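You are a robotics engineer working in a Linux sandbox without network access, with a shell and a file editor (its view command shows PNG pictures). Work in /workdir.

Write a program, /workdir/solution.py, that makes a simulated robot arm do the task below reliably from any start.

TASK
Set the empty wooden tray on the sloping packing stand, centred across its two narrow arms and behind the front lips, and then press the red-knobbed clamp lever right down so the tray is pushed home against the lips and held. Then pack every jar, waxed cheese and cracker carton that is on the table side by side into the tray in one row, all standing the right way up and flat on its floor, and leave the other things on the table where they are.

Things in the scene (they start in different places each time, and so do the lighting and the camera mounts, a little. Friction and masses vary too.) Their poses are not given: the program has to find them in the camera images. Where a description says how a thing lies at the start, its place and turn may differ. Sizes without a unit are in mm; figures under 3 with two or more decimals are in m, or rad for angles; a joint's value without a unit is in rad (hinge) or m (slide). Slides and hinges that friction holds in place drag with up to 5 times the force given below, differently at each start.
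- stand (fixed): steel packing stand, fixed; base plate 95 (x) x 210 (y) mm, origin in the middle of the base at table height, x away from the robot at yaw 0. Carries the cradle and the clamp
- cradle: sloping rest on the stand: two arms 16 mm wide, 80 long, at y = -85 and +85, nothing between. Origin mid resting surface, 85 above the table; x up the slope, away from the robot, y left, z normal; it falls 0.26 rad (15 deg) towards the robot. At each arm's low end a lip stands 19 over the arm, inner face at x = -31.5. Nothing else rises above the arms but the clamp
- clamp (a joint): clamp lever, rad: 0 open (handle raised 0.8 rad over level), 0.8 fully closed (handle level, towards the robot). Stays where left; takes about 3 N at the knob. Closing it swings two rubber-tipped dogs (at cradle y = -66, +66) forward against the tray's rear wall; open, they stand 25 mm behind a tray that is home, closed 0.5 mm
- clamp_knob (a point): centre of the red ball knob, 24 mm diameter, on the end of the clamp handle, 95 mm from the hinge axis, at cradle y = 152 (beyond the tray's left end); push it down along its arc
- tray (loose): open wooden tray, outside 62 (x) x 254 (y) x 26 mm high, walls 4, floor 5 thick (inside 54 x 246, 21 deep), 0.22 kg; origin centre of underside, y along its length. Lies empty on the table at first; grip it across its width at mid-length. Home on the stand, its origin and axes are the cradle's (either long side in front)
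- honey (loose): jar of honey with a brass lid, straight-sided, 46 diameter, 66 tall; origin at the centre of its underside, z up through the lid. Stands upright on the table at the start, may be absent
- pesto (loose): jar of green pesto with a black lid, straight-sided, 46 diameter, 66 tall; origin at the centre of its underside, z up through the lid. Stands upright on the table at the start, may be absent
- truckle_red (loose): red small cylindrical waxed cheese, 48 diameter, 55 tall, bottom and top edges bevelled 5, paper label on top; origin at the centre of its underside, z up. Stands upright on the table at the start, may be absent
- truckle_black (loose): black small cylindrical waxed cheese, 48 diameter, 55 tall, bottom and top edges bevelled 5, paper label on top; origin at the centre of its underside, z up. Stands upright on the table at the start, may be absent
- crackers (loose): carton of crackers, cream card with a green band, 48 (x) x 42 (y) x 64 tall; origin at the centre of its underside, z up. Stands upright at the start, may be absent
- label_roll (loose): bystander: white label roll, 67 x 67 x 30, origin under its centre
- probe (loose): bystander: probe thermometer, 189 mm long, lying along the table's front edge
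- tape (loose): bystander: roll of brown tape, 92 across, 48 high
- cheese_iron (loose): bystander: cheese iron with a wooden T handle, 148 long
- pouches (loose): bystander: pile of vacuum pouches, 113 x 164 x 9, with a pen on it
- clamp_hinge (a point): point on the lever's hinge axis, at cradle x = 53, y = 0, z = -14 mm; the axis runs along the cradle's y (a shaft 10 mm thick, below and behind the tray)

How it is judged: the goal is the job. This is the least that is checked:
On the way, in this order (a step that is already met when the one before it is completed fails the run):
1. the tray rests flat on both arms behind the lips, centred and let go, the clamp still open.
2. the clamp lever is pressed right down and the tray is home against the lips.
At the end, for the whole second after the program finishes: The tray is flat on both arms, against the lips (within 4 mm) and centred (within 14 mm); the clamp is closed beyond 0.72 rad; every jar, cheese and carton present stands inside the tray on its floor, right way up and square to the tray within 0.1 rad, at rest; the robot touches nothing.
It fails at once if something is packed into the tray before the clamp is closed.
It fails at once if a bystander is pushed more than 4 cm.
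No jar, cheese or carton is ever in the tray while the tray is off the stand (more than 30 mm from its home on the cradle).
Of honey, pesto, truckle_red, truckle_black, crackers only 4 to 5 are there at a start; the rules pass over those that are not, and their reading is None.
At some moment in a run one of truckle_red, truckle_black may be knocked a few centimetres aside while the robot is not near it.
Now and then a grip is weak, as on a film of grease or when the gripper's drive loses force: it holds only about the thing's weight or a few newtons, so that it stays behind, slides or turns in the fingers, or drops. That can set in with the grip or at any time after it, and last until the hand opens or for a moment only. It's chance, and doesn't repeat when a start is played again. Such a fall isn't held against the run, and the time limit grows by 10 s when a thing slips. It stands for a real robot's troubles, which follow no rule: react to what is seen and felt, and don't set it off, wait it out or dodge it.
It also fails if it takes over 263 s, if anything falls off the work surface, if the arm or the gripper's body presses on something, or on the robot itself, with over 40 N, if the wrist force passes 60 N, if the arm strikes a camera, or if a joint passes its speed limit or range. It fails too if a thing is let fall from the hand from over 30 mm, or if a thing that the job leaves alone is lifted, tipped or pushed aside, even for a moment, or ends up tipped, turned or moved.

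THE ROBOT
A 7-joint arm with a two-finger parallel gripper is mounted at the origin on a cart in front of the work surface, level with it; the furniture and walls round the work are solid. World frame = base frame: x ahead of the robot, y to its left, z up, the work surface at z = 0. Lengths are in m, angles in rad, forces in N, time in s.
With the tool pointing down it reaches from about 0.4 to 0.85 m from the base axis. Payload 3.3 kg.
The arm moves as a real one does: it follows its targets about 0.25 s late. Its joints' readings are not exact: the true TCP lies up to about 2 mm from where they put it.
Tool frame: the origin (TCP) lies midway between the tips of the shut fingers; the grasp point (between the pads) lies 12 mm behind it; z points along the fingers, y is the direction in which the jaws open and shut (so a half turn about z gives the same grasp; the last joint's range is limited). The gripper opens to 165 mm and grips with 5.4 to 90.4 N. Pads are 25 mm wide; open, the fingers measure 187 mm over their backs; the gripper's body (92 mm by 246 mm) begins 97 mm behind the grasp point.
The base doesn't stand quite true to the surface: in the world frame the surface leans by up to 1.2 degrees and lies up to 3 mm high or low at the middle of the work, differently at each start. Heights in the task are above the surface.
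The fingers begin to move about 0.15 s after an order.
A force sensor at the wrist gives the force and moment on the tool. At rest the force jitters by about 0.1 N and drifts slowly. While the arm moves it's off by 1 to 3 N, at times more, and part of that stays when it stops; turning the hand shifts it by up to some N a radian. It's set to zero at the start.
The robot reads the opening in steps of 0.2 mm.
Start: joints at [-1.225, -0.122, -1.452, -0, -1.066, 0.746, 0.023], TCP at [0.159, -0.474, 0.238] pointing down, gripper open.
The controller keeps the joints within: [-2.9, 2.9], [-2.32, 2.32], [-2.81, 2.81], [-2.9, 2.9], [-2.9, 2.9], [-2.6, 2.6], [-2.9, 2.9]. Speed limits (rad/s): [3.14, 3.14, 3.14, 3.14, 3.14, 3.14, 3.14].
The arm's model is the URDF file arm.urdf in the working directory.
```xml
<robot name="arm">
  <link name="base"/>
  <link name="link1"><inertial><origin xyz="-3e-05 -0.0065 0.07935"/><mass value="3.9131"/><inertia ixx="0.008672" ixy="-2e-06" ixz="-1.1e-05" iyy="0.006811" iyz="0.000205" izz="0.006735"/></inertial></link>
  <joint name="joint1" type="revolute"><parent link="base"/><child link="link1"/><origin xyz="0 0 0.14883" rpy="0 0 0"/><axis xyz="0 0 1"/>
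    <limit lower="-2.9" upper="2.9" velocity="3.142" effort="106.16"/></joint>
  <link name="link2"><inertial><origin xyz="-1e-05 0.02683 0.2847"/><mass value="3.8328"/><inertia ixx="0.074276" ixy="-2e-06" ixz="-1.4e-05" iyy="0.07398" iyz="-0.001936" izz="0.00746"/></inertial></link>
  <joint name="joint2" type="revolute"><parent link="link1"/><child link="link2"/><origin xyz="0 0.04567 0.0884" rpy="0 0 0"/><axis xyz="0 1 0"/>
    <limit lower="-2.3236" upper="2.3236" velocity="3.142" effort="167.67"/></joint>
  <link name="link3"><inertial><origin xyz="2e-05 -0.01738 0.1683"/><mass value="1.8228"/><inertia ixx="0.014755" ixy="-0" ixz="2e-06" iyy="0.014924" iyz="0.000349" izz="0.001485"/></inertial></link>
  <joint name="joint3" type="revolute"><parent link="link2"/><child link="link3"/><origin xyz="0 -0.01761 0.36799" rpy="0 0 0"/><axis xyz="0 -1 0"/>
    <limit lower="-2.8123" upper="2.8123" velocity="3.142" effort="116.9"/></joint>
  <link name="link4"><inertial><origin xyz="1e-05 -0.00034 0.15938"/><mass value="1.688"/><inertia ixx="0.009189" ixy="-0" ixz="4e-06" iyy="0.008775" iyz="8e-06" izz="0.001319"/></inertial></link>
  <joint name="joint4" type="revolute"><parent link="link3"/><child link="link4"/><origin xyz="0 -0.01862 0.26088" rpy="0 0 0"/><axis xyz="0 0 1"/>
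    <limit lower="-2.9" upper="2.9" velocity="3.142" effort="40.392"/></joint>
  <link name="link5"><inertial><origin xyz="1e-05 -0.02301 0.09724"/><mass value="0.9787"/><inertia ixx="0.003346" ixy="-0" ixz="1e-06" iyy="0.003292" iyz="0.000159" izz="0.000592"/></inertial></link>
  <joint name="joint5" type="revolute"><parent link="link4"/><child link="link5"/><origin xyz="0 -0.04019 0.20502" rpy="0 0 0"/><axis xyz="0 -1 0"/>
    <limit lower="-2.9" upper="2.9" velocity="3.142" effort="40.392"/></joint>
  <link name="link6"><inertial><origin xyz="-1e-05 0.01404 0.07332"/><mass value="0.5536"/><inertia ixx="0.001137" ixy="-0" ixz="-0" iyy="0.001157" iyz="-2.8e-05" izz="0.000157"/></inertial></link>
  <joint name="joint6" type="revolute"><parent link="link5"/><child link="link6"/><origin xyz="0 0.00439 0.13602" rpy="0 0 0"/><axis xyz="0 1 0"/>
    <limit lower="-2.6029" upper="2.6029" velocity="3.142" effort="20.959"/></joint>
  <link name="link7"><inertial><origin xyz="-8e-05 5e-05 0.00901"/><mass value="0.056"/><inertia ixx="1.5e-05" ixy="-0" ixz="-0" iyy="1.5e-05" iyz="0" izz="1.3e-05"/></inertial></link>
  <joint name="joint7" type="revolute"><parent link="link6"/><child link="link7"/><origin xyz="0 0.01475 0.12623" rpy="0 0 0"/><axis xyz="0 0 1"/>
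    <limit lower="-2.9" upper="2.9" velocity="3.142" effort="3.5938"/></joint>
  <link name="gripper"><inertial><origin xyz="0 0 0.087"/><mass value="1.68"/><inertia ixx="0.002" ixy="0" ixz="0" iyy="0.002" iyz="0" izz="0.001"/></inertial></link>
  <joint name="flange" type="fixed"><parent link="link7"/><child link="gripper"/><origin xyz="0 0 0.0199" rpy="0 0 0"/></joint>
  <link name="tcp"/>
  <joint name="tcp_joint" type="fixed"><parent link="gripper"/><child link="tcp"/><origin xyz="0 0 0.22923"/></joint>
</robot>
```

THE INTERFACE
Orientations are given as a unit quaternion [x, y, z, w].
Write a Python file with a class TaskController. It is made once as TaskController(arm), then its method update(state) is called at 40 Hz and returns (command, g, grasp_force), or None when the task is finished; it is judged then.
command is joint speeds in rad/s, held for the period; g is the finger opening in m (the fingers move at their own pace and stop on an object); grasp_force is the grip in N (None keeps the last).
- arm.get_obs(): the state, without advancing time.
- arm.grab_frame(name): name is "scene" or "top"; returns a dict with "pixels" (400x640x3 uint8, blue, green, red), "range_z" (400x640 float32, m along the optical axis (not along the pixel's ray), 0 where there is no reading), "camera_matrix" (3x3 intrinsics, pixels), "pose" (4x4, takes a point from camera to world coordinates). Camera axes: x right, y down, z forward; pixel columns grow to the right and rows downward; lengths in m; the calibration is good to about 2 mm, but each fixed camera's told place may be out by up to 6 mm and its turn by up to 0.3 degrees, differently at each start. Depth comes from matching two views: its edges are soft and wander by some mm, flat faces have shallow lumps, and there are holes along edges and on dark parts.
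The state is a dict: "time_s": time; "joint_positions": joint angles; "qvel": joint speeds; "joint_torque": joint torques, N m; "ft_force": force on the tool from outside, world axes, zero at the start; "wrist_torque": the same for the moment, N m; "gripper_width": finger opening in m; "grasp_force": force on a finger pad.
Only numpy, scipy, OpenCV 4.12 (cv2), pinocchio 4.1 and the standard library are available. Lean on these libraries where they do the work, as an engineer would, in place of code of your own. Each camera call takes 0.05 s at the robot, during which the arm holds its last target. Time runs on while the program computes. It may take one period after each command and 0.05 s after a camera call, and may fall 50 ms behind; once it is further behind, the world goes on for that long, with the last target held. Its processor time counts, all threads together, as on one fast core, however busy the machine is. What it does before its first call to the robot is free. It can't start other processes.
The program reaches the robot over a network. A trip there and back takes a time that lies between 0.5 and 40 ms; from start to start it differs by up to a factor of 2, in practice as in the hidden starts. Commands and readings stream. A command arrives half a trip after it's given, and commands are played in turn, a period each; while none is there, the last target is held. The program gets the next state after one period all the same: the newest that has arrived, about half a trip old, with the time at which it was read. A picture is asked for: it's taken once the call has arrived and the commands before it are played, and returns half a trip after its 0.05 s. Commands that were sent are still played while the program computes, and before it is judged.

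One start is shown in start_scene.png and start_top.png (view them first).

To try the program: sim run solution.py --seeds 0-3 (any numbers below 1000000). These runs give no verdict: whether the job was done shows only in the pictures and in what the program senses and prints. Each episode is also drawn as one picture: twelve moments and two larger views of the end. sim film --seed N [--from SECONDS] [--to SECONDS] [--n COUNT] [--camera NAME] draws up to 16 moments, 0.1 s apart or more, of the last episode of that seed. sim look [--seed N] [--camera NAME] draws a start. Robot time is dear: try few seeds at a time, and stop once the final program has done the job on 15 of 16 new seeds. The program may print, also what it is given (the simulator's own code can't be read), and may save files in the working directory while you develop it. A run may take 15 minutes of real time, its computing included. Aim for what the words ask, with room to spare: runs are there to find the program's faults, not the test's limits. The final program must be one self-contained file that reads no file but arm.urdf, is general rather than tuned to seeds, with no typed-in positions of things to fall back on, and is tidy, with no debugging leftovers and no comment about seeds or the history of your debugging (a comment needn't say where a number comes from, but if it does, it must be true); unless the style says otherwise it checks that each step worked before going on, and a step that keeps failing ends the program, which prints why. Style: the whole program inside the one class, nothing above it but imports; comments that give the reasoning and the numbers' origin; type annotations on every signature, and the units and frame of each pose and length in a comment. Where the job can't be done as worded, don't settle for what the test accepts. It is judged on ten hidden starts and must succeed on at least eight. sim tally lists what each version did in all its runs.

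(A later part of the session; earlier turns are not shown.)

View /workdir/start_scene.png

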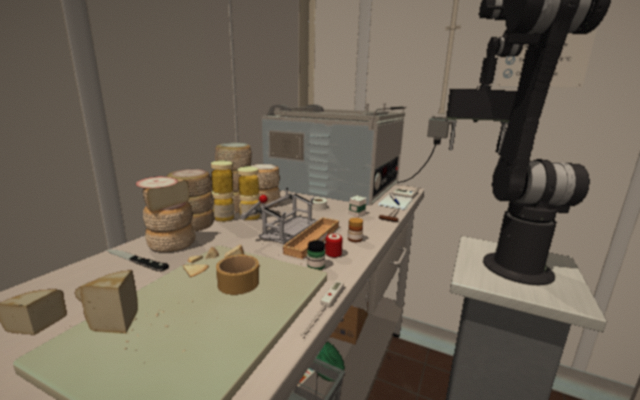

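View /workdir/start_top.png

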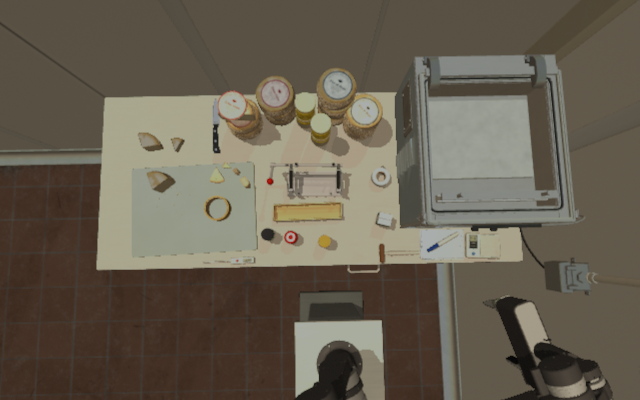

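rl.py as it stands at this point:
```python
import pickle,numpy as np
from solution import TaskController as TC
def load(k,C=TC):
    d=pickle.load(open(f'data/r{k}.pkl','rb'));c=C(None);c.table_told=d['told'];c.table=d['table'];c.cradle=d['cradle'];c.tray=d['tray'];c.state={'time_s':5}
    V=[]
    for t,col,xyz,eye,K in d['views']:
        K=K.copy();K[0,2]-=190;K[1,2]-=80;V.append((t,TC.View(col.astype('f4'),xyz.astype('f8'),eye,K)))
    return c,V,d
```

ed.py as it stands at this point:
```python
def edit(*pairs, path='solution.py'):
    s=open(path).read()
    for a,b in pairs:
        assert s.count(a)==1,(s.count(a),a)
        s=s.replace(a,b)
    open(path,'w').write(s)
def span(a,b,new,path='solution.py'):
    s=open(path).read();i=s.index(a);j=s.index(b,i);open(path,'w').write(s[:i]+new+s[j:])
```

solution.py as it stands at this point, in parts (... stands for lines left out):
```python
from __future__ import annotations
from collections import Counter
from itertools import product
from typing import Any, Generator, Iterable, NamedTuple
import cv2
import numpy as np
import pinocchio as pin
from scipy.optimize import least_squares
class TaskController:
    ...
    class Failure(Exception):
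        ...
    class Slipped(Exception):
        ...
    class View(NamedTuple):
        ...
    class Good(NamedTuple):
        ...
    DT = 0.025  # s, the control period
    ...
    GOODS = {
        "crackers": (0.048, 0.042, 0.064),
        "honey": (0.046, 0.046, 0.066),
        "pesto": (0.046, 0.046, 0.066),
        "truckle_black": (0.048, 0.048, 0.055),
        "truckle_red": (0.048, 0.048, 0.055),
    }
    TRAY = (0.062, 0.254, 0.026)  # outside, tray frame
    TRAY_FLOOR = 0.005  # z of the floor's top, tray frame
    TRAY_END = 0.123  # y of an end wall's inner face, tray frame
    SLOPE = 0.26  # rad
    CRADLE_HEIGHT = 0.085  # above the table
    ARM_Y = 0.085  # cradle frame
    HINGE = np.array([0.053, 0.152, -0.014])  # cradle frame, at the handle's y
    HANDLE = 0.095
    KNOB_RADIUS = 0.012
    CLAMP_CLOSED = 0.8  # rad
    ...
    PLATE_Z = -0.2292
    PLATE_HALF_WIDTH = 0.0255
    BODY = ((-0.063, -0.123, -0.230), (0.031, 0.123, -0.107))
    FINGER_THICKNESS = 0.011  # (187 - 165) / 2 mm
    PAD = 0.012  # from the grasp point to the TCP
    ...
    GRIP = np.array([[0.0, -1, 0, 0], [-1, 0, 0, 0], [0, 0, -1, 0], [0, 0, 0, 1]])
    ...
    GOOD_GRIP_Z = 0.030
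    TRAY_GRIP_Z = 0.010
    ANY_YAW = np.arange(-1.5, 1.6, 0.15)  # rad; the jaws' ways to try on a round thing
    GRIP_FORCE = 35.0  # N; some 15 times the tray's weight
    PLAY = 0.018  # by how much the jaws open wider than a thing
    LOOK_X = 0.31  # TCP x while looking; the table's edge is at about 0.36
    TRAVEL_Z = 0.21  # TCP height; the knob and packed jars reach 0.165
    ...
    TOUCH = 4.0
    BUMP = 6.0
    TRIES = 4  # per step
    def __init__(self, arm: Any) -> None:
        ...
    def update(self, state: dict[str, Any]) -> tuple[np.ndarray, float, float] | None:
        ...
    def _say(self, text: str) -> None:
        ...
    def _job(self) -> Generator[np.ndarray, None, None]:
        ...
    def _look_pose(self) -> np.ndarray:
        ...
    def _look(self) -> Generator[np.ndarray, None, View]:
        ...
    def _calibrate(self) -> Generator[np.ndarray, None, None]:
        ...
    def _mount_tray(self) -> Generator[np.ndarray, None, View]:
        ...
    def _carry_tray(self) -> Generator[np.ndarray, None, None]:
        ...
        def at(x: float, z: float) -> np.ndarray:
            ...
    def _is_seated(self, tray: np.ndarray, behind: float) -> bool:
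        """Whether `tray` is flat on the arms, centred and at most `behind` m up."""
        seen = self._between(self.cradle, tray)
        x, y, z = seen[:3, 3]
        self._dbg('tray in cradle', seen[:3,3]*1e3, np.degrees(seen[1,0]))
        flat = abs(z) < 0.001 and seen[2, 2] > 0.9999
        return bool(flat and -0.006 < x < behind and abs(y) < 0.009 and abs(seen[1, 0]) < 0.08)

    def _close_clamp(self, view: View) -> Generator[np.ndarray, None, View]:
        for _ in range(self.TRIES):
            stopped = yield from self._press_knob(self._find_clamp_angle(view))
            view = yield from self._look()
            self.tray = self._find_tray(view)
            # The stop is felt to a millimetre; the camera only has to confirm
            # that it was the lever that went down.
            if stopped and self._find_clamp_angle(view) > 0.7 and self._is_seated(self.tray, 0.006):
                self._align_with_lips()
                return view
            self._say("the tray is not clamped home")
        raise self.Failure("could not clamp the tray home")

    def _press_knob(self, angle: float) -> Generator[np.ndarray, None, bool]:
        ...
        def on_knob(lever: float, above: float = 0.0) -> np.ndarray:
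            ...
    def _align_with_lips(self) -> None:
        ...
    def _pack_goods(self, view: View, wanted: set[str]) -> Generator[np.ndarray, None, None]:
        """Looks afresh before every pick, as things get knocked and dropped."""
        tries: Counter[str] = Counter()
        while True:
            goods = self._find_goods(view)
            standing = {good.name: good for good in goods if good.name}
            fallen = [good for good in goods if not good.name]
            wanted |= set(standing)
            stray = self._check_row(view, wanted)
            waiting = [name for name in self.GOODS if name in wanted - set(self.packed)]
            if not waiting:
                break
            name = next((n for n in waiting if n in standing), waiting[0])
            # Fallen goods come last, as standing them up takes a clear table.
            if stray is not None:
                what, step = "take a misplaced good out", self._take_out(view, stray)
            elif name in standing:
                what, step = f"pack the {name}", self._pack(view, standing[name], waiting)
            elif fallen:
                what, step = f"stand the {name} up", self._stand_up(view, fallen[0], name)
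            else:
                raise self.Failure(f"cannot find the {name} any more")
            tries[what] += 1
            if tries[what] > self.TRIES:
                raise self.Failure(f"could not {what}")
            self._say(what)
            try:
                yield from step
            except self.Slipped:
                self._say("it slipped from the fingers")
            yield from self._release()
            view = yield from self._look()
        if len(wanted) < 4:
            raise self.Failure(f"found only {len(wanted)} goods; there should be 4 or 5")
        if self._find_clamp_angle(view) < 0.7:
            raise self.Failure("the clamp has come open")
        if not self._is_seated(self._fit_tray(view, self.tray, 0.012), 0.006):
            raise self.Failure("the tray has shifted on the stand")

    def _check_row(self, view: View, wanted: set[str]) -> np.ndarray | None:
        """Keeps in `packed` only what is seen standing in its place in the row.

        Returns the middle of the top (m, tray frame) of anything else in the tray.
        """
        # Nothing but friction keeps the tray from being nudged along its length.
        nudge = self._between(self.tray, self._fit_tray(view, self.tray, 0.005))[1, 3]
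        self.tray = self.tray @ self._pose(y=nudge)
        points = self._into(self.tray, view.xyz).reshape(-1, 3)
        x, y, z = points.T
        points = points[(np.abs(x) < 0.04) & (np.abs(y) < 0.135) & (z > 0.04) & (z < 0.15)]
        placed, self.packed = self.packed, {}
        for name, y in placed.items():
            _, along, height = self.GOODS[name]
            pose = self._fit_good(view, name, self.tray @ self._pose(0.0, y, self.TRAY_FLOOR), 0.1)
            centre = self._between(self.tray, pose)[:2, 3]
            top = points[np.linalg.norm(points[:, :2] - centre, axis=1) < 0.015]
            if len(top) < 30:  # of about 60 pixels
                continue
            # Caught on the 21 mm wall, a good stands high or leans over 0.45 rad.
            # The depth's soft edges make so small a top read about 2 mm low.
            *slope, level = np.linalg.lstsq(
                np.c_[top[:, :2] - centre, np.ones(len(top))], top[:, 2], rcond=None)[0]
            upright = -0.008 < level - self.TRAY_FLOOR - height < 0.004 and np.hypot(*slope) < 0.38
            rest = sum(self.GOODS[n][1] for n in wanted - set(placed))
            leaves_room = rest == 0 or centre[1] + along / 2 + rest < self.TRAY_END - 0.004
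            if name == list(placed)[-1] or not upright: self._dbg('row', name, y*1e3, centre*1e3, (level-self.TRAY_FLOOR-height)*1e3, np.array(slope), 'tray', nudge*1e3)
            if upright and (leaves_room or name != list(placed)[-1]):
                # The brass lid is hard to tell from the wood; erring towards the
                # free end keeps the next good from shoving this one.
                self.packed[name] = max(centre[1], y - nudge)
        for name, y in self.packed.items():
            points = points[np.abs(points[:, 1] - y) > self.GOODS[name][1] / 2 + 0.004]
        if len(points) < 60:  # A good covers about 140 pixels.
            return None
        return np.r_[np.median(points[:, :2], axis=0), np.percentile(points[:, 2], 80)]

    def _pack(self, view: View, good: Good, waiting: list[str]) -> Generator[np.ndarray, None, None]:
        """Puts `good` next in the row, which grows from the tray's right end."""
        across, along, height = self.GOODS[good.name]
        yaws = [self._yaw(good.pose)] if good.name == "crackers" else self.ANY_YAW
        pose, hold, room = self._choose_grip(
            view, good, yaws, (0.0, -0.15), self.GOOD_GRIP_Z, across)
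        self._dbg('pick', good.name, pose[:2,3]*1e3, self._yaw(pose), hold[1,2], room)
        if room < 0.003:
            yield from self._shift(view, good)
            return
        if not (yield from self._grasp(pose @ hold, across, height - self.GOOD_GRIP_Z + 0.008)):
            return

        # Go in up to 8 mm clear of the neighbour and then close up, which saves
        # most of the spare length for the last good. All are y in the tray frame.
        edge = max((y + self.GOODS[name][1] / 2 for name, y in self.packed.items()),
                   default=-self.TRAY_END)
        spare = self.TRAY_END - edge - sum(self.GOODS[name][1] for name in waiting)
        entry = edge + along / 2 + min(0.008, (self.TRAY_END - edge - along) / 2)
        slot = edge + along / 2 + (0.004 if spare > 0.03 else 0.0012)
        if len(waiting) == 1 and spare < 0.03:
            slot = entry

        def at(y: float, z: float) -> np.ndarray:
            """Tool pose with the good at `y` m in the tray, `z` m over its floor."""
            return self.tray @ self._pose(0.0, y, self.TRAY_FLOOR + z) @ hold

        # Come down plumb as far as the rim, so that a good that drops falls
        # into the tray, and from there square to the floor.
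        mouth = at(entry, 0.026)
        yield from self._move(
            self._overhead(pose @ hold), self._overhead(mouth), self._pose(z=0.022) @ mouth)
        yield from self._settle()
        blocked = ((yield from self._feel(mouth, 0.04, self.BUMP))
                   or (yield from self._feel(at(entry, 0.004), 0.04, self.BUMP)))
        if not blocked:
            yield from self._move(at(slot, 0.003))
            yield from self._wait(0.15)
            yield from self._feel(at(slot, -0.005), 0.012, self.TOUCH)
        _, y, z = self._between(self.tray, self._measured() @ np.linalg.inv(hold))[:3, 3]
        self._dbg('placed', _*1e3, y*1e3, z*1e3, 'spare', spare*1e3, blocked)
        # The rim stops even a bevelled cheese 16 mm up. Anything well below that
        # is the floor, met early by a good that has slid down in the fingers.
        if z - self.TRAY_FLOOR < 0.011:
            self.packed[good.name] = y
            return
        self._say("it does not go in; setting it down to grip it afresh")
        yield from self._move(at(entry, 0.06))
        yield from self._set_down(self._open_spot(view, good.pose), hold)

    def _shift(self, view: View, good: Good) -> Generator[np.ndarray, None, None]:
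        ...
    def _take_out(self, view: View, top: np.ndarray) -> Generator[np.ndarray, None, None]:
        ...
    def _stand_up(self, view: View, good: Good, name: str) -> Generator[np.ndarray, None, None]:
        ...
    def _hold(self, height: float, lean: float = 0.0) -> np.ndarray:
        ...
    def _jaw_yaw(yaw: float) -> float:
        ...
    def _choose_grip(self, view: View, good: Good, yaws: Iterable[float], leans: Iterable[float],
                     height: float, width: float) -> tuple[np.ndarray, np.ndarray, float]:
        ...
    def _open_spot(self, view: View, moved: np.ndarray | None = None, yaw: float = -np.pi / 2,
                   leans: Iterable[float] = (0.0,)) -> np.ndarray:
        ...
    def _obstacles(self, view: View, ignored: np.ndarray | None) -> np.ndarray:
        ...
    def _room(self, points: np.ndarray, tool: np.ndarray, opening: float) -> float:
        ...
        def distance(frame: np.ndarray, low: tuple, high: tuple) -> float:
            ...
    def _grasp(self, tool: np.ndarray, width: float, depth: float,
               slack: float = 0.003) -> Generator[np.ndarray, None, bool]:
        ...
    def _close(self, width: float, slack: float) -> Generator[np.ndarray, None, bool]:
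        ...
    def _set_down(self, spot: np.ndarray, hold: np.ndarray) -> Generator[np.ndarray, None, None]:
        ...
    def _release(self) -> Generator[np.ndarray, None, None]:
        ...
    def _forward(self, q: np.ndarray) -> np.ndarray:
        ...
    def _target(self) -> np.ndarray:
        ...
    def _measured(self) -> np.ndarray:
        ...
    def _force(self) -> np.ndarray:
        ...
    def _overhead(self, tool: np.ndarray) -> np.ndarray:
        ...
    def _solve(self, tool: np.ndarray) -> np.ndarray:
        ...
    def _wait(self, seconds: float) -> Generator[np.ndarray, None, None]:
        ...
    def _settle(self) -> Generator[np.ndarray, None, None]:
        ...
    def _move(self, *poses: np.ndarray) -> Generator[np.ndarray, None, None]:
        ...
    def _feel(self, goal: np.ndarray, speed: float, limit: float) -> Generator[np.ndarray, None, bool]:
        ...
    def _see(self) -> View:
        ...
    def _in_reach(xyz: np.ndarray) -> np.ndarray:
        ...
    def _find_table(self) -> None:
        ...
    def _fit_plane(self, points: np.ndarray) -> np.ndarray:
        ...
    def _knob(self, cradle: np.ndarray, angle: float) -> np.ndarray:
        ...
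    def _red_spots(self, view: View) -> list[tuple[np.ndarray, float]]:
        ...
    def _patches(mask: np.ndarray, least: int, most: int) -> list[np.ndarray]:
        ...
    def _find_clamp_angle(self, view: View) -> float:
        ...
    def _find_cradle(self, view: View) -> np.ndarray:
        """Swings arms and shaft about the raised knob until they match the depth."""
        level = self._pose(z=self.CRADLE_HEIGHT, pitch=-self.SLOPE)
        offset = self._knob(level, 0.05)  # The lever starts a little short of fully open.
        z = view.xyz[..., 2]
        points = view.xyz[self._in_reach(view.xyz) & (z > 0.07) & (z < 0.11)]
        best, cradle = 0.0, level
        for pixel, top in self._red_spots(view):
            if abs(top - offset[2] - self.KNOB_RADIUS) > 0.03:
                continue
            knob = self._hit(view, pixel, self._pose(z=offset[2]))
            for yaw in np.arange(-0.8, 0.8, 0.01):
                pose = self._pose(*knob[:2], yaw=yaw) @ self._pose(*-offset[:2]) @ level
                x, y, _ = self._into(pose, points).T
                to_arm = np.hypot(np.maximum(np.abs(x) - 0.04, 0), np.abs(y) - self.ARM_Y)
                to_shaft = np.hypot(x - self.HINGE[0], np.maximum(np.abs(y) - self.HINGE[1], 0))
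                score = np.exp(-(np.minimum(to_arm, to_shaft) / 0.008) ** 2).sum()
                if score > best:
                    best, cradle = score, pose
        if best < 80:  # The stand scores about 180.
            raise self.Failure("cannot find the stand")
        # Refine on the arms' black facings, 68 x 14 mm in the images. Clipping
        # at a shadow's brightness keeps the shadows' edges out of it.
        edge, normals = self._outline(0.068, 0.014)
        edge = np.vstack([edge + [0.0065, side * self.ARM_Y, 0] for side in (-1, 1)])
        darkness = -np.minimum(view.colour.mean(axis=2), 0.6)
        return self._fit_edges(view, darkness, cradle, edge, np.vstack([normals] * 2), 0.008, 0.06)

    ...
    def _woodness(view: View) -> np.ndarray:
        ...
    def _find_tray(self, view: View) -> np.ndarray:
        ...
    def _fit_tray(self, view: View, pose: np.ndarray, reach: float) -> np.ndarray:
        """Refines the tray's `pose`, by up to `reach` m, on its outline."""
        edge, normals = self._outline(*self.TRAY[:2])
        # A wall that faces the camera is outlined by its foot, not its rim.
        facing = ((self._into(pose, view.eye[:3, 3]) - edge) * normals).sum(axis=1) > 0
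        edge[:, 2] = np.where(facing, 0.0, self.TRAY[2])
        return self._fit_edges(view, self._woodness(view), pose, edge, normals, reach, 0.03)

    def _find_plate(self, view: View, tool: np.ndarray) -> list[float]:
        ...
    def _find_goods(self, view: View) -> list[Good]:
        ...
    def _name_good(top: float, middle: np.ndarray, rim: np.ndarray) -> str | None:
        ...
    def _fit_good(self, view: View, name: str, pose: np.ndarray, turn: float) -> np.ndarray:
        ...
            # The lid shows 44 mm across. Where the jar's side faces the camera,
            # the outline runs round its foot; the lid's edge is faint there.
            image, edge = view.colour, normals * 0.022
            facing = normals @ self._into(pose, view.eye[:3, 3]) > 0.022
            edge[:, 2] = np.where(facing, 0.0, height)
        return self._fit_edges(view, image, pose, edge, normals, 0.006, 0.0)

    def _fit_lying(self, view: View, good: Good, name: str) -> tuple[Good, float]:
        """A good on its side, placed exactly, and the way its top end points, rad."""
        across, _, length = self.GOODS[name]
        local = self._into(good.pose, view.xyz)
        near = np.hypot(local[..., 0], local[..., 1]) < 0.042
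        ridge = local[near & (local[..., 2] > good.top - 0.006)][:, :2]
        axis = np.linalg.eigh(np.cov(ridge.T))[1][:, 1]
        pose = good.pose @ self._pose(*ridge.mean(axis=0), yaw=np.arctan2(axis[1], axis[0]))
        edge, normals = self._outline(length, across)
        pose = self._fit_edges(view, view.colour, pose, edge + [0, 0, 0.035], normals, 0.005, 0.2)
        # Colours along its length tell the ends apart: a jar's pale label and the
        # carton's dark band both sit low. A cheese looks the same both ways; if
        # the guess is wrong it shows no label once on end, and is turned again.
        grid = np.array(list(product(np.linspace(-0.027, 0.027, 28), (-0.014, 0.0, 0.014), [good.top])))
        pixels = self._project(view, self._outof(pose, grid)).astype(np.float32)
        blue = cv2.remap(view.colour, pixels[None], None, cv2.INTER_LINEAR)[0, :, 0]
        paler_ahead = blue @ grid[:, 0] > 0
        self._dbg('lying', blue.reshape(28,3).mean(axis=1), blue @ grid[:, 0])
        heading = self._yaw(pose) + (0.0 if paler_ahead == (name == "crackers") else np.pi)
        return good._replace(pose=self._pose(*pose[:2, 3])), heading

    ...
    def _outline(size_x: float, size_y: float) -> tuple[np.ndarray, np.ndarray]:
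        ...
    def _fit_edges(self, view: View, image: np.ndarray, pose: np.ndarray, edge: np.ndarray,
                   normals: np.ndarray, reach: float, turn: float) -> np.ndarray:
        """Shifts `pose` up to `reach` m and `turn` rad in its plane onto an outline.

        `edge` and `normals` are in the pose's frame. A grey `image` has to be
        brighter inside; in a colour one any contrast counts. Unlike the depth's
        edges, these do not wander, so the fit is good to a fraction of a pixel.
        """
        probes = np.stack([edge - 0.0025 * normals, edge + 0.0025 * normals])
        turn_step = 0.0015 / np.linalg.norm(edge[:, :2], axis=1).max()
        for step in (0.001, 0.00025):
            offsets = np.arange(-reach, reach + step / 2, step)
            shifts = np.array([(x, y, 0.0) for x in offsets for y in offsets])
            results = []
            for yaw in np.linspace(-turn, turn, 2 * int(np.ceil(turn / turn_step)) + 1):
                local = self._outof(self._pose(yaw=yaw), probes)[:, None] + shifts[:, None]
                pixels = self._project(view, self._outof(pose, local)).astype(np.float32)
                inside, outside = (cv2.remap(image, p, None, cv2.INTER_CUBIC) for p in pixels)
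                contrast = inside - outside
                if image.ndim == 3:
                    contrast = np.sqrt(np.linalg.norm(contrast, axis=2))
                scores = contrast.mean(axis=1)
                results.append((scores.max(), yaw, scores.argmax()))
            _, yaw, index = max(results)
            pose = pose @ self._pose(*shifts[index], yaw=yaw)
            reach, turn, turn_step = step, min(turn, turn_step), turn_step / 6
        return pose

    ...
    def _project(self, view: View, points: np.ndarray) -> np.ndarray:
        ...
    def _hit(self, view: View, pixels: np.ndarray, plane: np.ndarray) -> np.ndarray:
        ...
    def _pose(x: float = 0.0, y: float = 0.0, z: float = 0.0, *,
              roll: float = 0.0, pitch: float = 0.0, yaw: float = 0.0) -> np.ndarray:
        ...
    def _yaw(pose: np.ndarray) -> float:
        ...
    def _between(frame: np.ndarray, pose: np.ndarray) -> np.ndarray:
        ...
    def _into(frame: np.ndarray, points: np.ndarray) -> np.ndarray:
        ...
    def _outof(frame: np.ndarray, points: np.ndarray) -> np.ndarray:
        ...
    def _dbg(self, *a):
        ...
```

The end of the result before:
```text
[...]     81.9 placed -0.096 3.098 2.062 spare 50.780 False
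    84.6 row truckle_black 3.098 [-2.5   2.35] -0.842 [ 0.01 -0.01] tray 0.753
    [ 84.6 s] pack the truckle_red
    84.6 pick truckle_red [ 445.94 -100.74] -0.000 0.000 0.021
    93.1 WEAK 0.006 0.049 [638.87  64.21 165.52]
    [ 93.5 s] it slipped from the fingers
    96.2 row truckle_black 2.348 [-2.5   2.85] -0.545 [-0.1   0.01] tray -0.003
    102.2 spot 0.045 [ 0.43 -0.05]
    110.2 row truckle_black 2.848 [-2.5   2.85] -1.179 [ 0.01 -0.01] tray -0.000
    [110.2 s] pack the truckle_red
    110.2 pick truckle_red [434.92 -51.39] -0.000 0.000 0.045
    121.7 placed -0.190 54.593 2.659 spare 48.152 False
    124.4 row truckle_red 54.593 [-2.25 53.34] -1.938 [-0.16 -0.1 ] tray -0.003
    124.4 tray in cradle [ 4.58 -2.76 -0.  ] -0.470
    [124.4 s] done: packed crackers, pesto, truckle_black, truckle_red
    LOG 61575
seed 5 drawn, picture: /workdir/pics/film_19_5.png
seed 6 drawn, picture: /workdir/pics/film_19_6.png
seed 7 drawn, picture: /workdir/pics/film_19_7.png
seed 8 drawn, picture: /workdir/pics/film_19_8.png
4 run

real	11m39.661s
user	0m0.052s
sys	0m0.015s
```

```bash
cd /workdir; cat > off4.py <<'E'
from rl import *
import cv2
np.set_printoptions(precision=1,suppress=True,linewidth=200)
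ims=[]
for k,ts in ((49672,(19.4,27.2,42.5,169.5)),(61575,(27.2,55.4)),(94093,(164.3,192.3))):
    c,V,d=load(k)
    for t in ts:
        v=min(V,key=lambda a:abs(a[0]-t))[1]
        X,Y=np.meshgrid(np.arange(.05,-.05,-.0005),np.arange(.17,-.15,-.0005),indexing='ij')
        p=c._project(v,c._outof(c.cradle,np.dstack([X,Y,0*X+.026]))).astype('f')
        a=np.clip(cv2.remap(v.colour,p,None,cv2.INTER_CUBIC)*190,0,255).astype('u1')
        b=cv2.applyColorMap(np.clip(cv2.remap(c._woodness(v),p,None,cv2.INTER_CUBIC)*500+30,0,255).astype('u1'),cv2.COLORMAP_TURBO)
        z=np.nan_to_num(c._into(c.cradle,v.xyz)[...,2]).astype('f')
        e=cv2.applyColorMap(np.clip(cv2.remap(z,p,None,cv2.INTER_NEAREST)*3000,0,255).astype('u1'),cv2.COLORMAP_TURBO)
        for im in(a,b):
            for u in(86,594):cv2.line(im,(u,0),(u,199),(255,255,255),1)
        ims.append(np.hstack([a,b,e]))
cv2.imwrite('pics/t.png',np.vstack(ims))
E
python3 off4.py
```

View /workdir/pics/t.png

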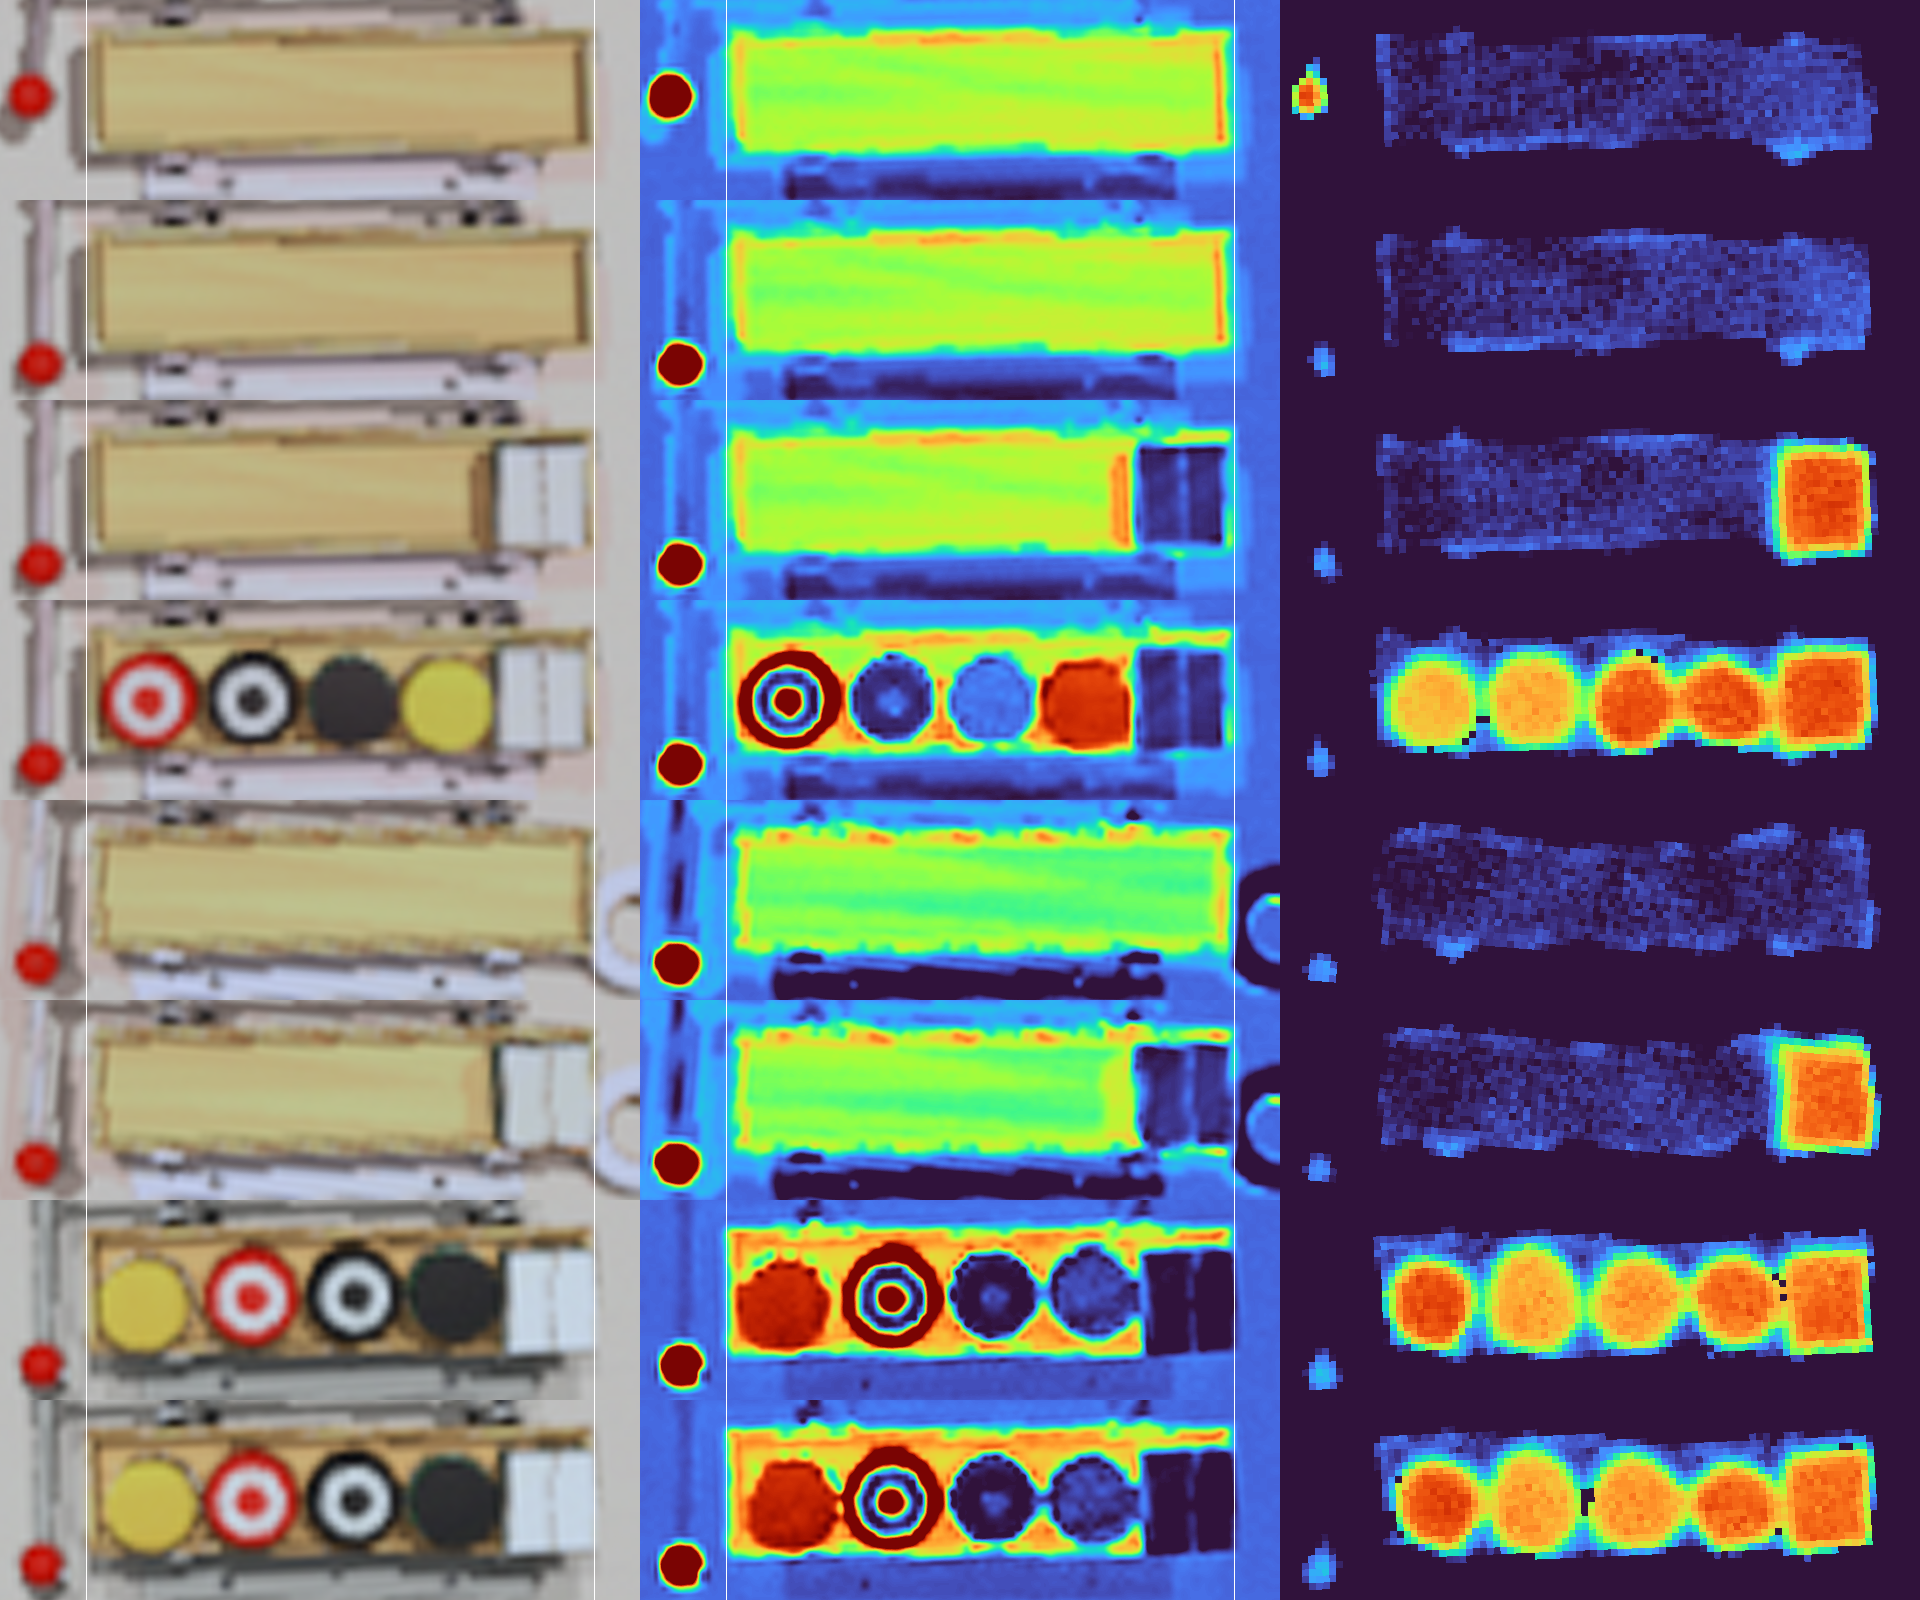

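```bash
cd /workdir; python3 - <<'E'
from ed import *
edit(("edge + [0.0065, side","edge + [0.002, side"),
("""        edge, normals = self._outline(*self.TRAY[:2])
""","""        # The bright table bleeds into the wood, which shows 3 mm small in the
        # images. Smoothing makes the fit share what misfit is left between the
        # two ends; clipping keeps red and brass goods from outshining the wood.
        wood = cv2.GaussianBlur(np.clip(self._woodness(view), 0.03, 0.2), (0, 0), 0.8)
        edge, normals = self._outline(self.TRAY[0] - 0.003, self.TRAY[1] - 0.003)
"""),("self._fit_edges(view, self._woodness(view), pose,","self._fit_edges(view, wood, pose,"),
("reach, turn, turn_step = step, min","reach, turn, turn_step = 2 * step, min"),
("self._is_seated(self.tray, 0.006)","self._is_seated(self.tray, 0.007)"),
("if not self._is_seated(self._fit_tray(view, self.tray, 0.012), 0.006):","if not self._is_seated(self._fit_tray(view, self.tray, 0.005), 0.007):"),
("        return bool(flat and -0.006 < x < behind and abs(y) < 0.009","        # The cradle's thin arms give its x to some 4 mm, hence the allowance.\n        return bool(flat and -0.008 < x < behind and abs(y) < 0.010"),
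("TRIES = 4","TRIES = 5"),
("""        slot = edge + along / 2 + (0.004 if spare > 0.03 else 0.0012)
""","""        slot = edge + along / 2 + np.clip((spare - 0.011) / len(waiting), 0.0, 0.004)
"""),
("most of the spare length for the last good","11 mm of the spare length for the last good"))
span("        placed, self.packed = self.packed, {}","        for name, y in self.packed.items():\n            points",'''        placed, self.packed = self.packed, {}
        for name, y in placed.items():
            found = self._find_packed(view, points, name, y - nudge)
            if found is not None:
                self.packed[name] = found
        # One that dropped in short of its place may leave the rest too little room.
        needed = sum(self.GOODS[name][1] for name in wanted - set(self.packed))
        while self.packed and needed and self._row_end() + needed > self.TRAY_END - 0.004:
            needed += self.GOODS[self.packed.popitem()[0]][1]
''')
edit(('''        return np.r_[np.median(points[:, :2], axis=0), np.percentile(points[:, 2], 80)]
''','''        points = points[points[:, 1] > np.percentile(points[:, 1], 97) - 0.05]  # the last of several
        return np.r_[np.median(points[:, :2], axis=0), np.percentile(points[:, 2], 80)]

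    def _row_end(self) -> float:
        """y, m, tray frame, up to which the tray is filled."""
        return max((y + self.GOODS[name][1] / 2 for name, y in self.packed.items()),
                   default=-self.TRAY_END)
'''),
('''        edge = max((y + self.GOODS[name][1] / 2 for name, y in self.packed.items()),
                   default=-self.TRAY_END)
''','''        edge = self._row_end()
'''),
('''    def _fit_lying(''','''    def _find_packed(self, view: View, points: np.ndarray, name: str, y: float) -> float | None:
        """Where along the tray a good put at `y` stands; None unless flat on the floor.

        `points` (those over the tray's rim), `y` and the result are in m, tray frame.
        """
        top = self.TRAY_FLOOR + self.GOODS[name][2]
        centre = np.array([0.0, y])
        for _ in range(3):
            distance = np.linalg.norm(points[:, :2] - centre, axis=1)
            high = (distance < 0.023) & (points[:, 2] > top - 0.012)
            if high.sum() < 60:  # of about 120 pixels
                return None
            centre = points[high, :2].mean(axis=0)
        face = points[np.linalg.norm(points[:, :2] - centre, axis=1) < 0.015] - [*centre, top]
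        *slope, level = np.linalg.lstsq(np.c_[face[:, :2], np.ones(len(face))], face[:, 2], rcond=None)[0]
        pose = self._fit_good(view, name, self.tray @ self._pose(*centre, self.TRAY_FLOOR), 0.1)
        self._dbg('row', name, np.array([y, centre[1], self._between(self.tray, pose)[1, 3]])*1e3, level*1e3, np.hypot(*slope), high.sum(), self._between(self.cradle, self.tray)[1,3]*1e3)
        # Caught on the 21 mm wall, a good stands high or leans over 0.45 rad. The
        # depth makes a level top read about 2 mm low and lean by up to 0.2.
        if not -0.007 < level < 0.004 or np.hypot(*slope) > 0.33:
            return None
        # Hand, depth and colour can each be some mm out, but seldom two at once.
        return float(np.median([y, centre[1], self._between(self.tray, pose)[1, 3]]))

    def _fit_lying('''))
E
cat > off5.py <<'E'
from rl import *
np.set_printoptions(precision=2,suppress=True,linewidth=200)
S=[]
class C(TC):
    def _dbg(s,*a):
        if a[0]=='row':S.append(a[3:6])
for k in (46381,96860,17444,94391,49672,84169,94093,61575):
    c,V,d=load(k,C);print(k)
    P=np.array([c._between(c.cradle,c._fit_tray(v,c.tray,.007)) for t,v in V if t>18]);print(' x',P[:,0,3]*1e3,'\n y',P[:,1,3]*1e3,'\n yaw',np.degrees(P[:2,1,0]))
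    for t,v in V[-3:]:
        c.packed=dict(d['packed'])
        if k==94093:c.packed['honey']=.096
        r=c._check_row(v,set(c.packed))
    print({n:round(y*1e3,1) for n,y in c.packed.items()},r)
    if k==94093:
        for t in (164.3,192.3):
            c.packed=dict(d['packed'],honey=.096);print(c._check_row(min(V,key=lambda a:abs(a[0]-t))[1],set(c.packed)),S[-1])
S=np.array(S);print(len(S),S.min(0),S.mean(0),S.max(0),S.std(0))
E
python3 off5.py
```

```text
46381
 x [2.63 2.63 2.89 2.89 2.89 2.88 2.88 2.88] 
 y [-0.8  -1.3   1.2   1.2   1.2   0.45  0.45  0.45] 
 yaw [-0.15 -0.04]
{'crackers': -102.6, 'honey': -61.1, 'pesto': -15.4, 'truckle_black': 34.0, 'truckle_red': 90.2} None
96860
 x [3.04 3.04 3.04 3.29 3.29] 
 y [-0.71 -0.71 -0.71 -1.21 -1.46] 
 yaw [0.14 0.14]
{'crackers': -99.3, 'honey': -57.4} None
17444
 x [3.   3.   2.99 2.99 3.   3.   3.   3.  ] 
 y [ 0.51  0.51  1.51  1.51 -0.24 -0.24 -0.24 -0.24] 
 yaw [0.53 0.53]
{'crackers': -102.4, 'honey': -60.7, 'pesto': -11.4, 'truckle_black': 40.1, 'truckle_red': 94.9} None
94391
 x [3.34 3.34 3.34 3.59 3.34 3.09 2.84 2.84] 
 y [ 0.18  0.18  0.18  0.18  0.18  0.18 -0.06 -0.06] 
 yaw [-0.31 -0.42]
{'crackers': -102.0, 'honey': -60.4, 'pesto': -13.8, 'truckle_black': 35.6, 'truckle_red': 90.6} None
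49672
 x [3.95 4.2  4.95 4.94 4.71 3.95 3.95 3.95 3.95 3.95 3.7 ] 
 y [-0.07  0.18 -2.81 -2.06 -2.32 -2.07 -2.07 -2.32 -2.07 -2.07 -2.58] 
 yaw [0.2 0.2]
{'crackers': -93.0, 'honey': -46.4, 'pesto': -3.3, 'truckle_black': 45.9, 'truckle_red': 96.7} None
84169
 x [6.79 6.79 6.79 6.79 6.79] 
 y [0.01 0.01 0.01 0.01 0.01] 
 yaw [0.23 0.23]
{} None
94093
 x [4.61 4.61 4.36 4.86 3.86 4.36 4.36 4.36 4.36 4.36 4.36 4.36 4.11 4.36 4.36] 
 y [0.5  0.5  0.5  0.75 0.74 0.5  0.5  0.5  0.5  0.5  0.5  0.5  1.25 0.5  0.5 ] 
 yaw [0.43 0.43]
{'crackers': -99.5, 'pesto': -55.8, 'truckle_black': -7.5, 'truckle_red': 43.0} None
None (np.float64(-1.2776261827382587), np.float64(0.06562912281638382), np.int64(92))
None (np.float64(-1.2655770631038274), np.float64(0.07722713126797409), np.int64(93))
61575
 x [4.57 4.57 4.57 4.57 4.32 3.82 4.32 4.32 4.07] 
 y [-0.51 -0.76 -0.76 -2.76 -2.76 -2.76 -2.51 -2.51 -2.51] 
 yaw [0.1 0.1]
{'crackers': -94.1, 'pesto': -47.5, 'truckle_black': 2.9, 'truckle_red': 53.4} None
86 [-5.35  0.01 86.  ] [ -1.78   0.09 113.29] [  1.17   0.22 139.  ] [ 1.5   0.05 14.26]
```

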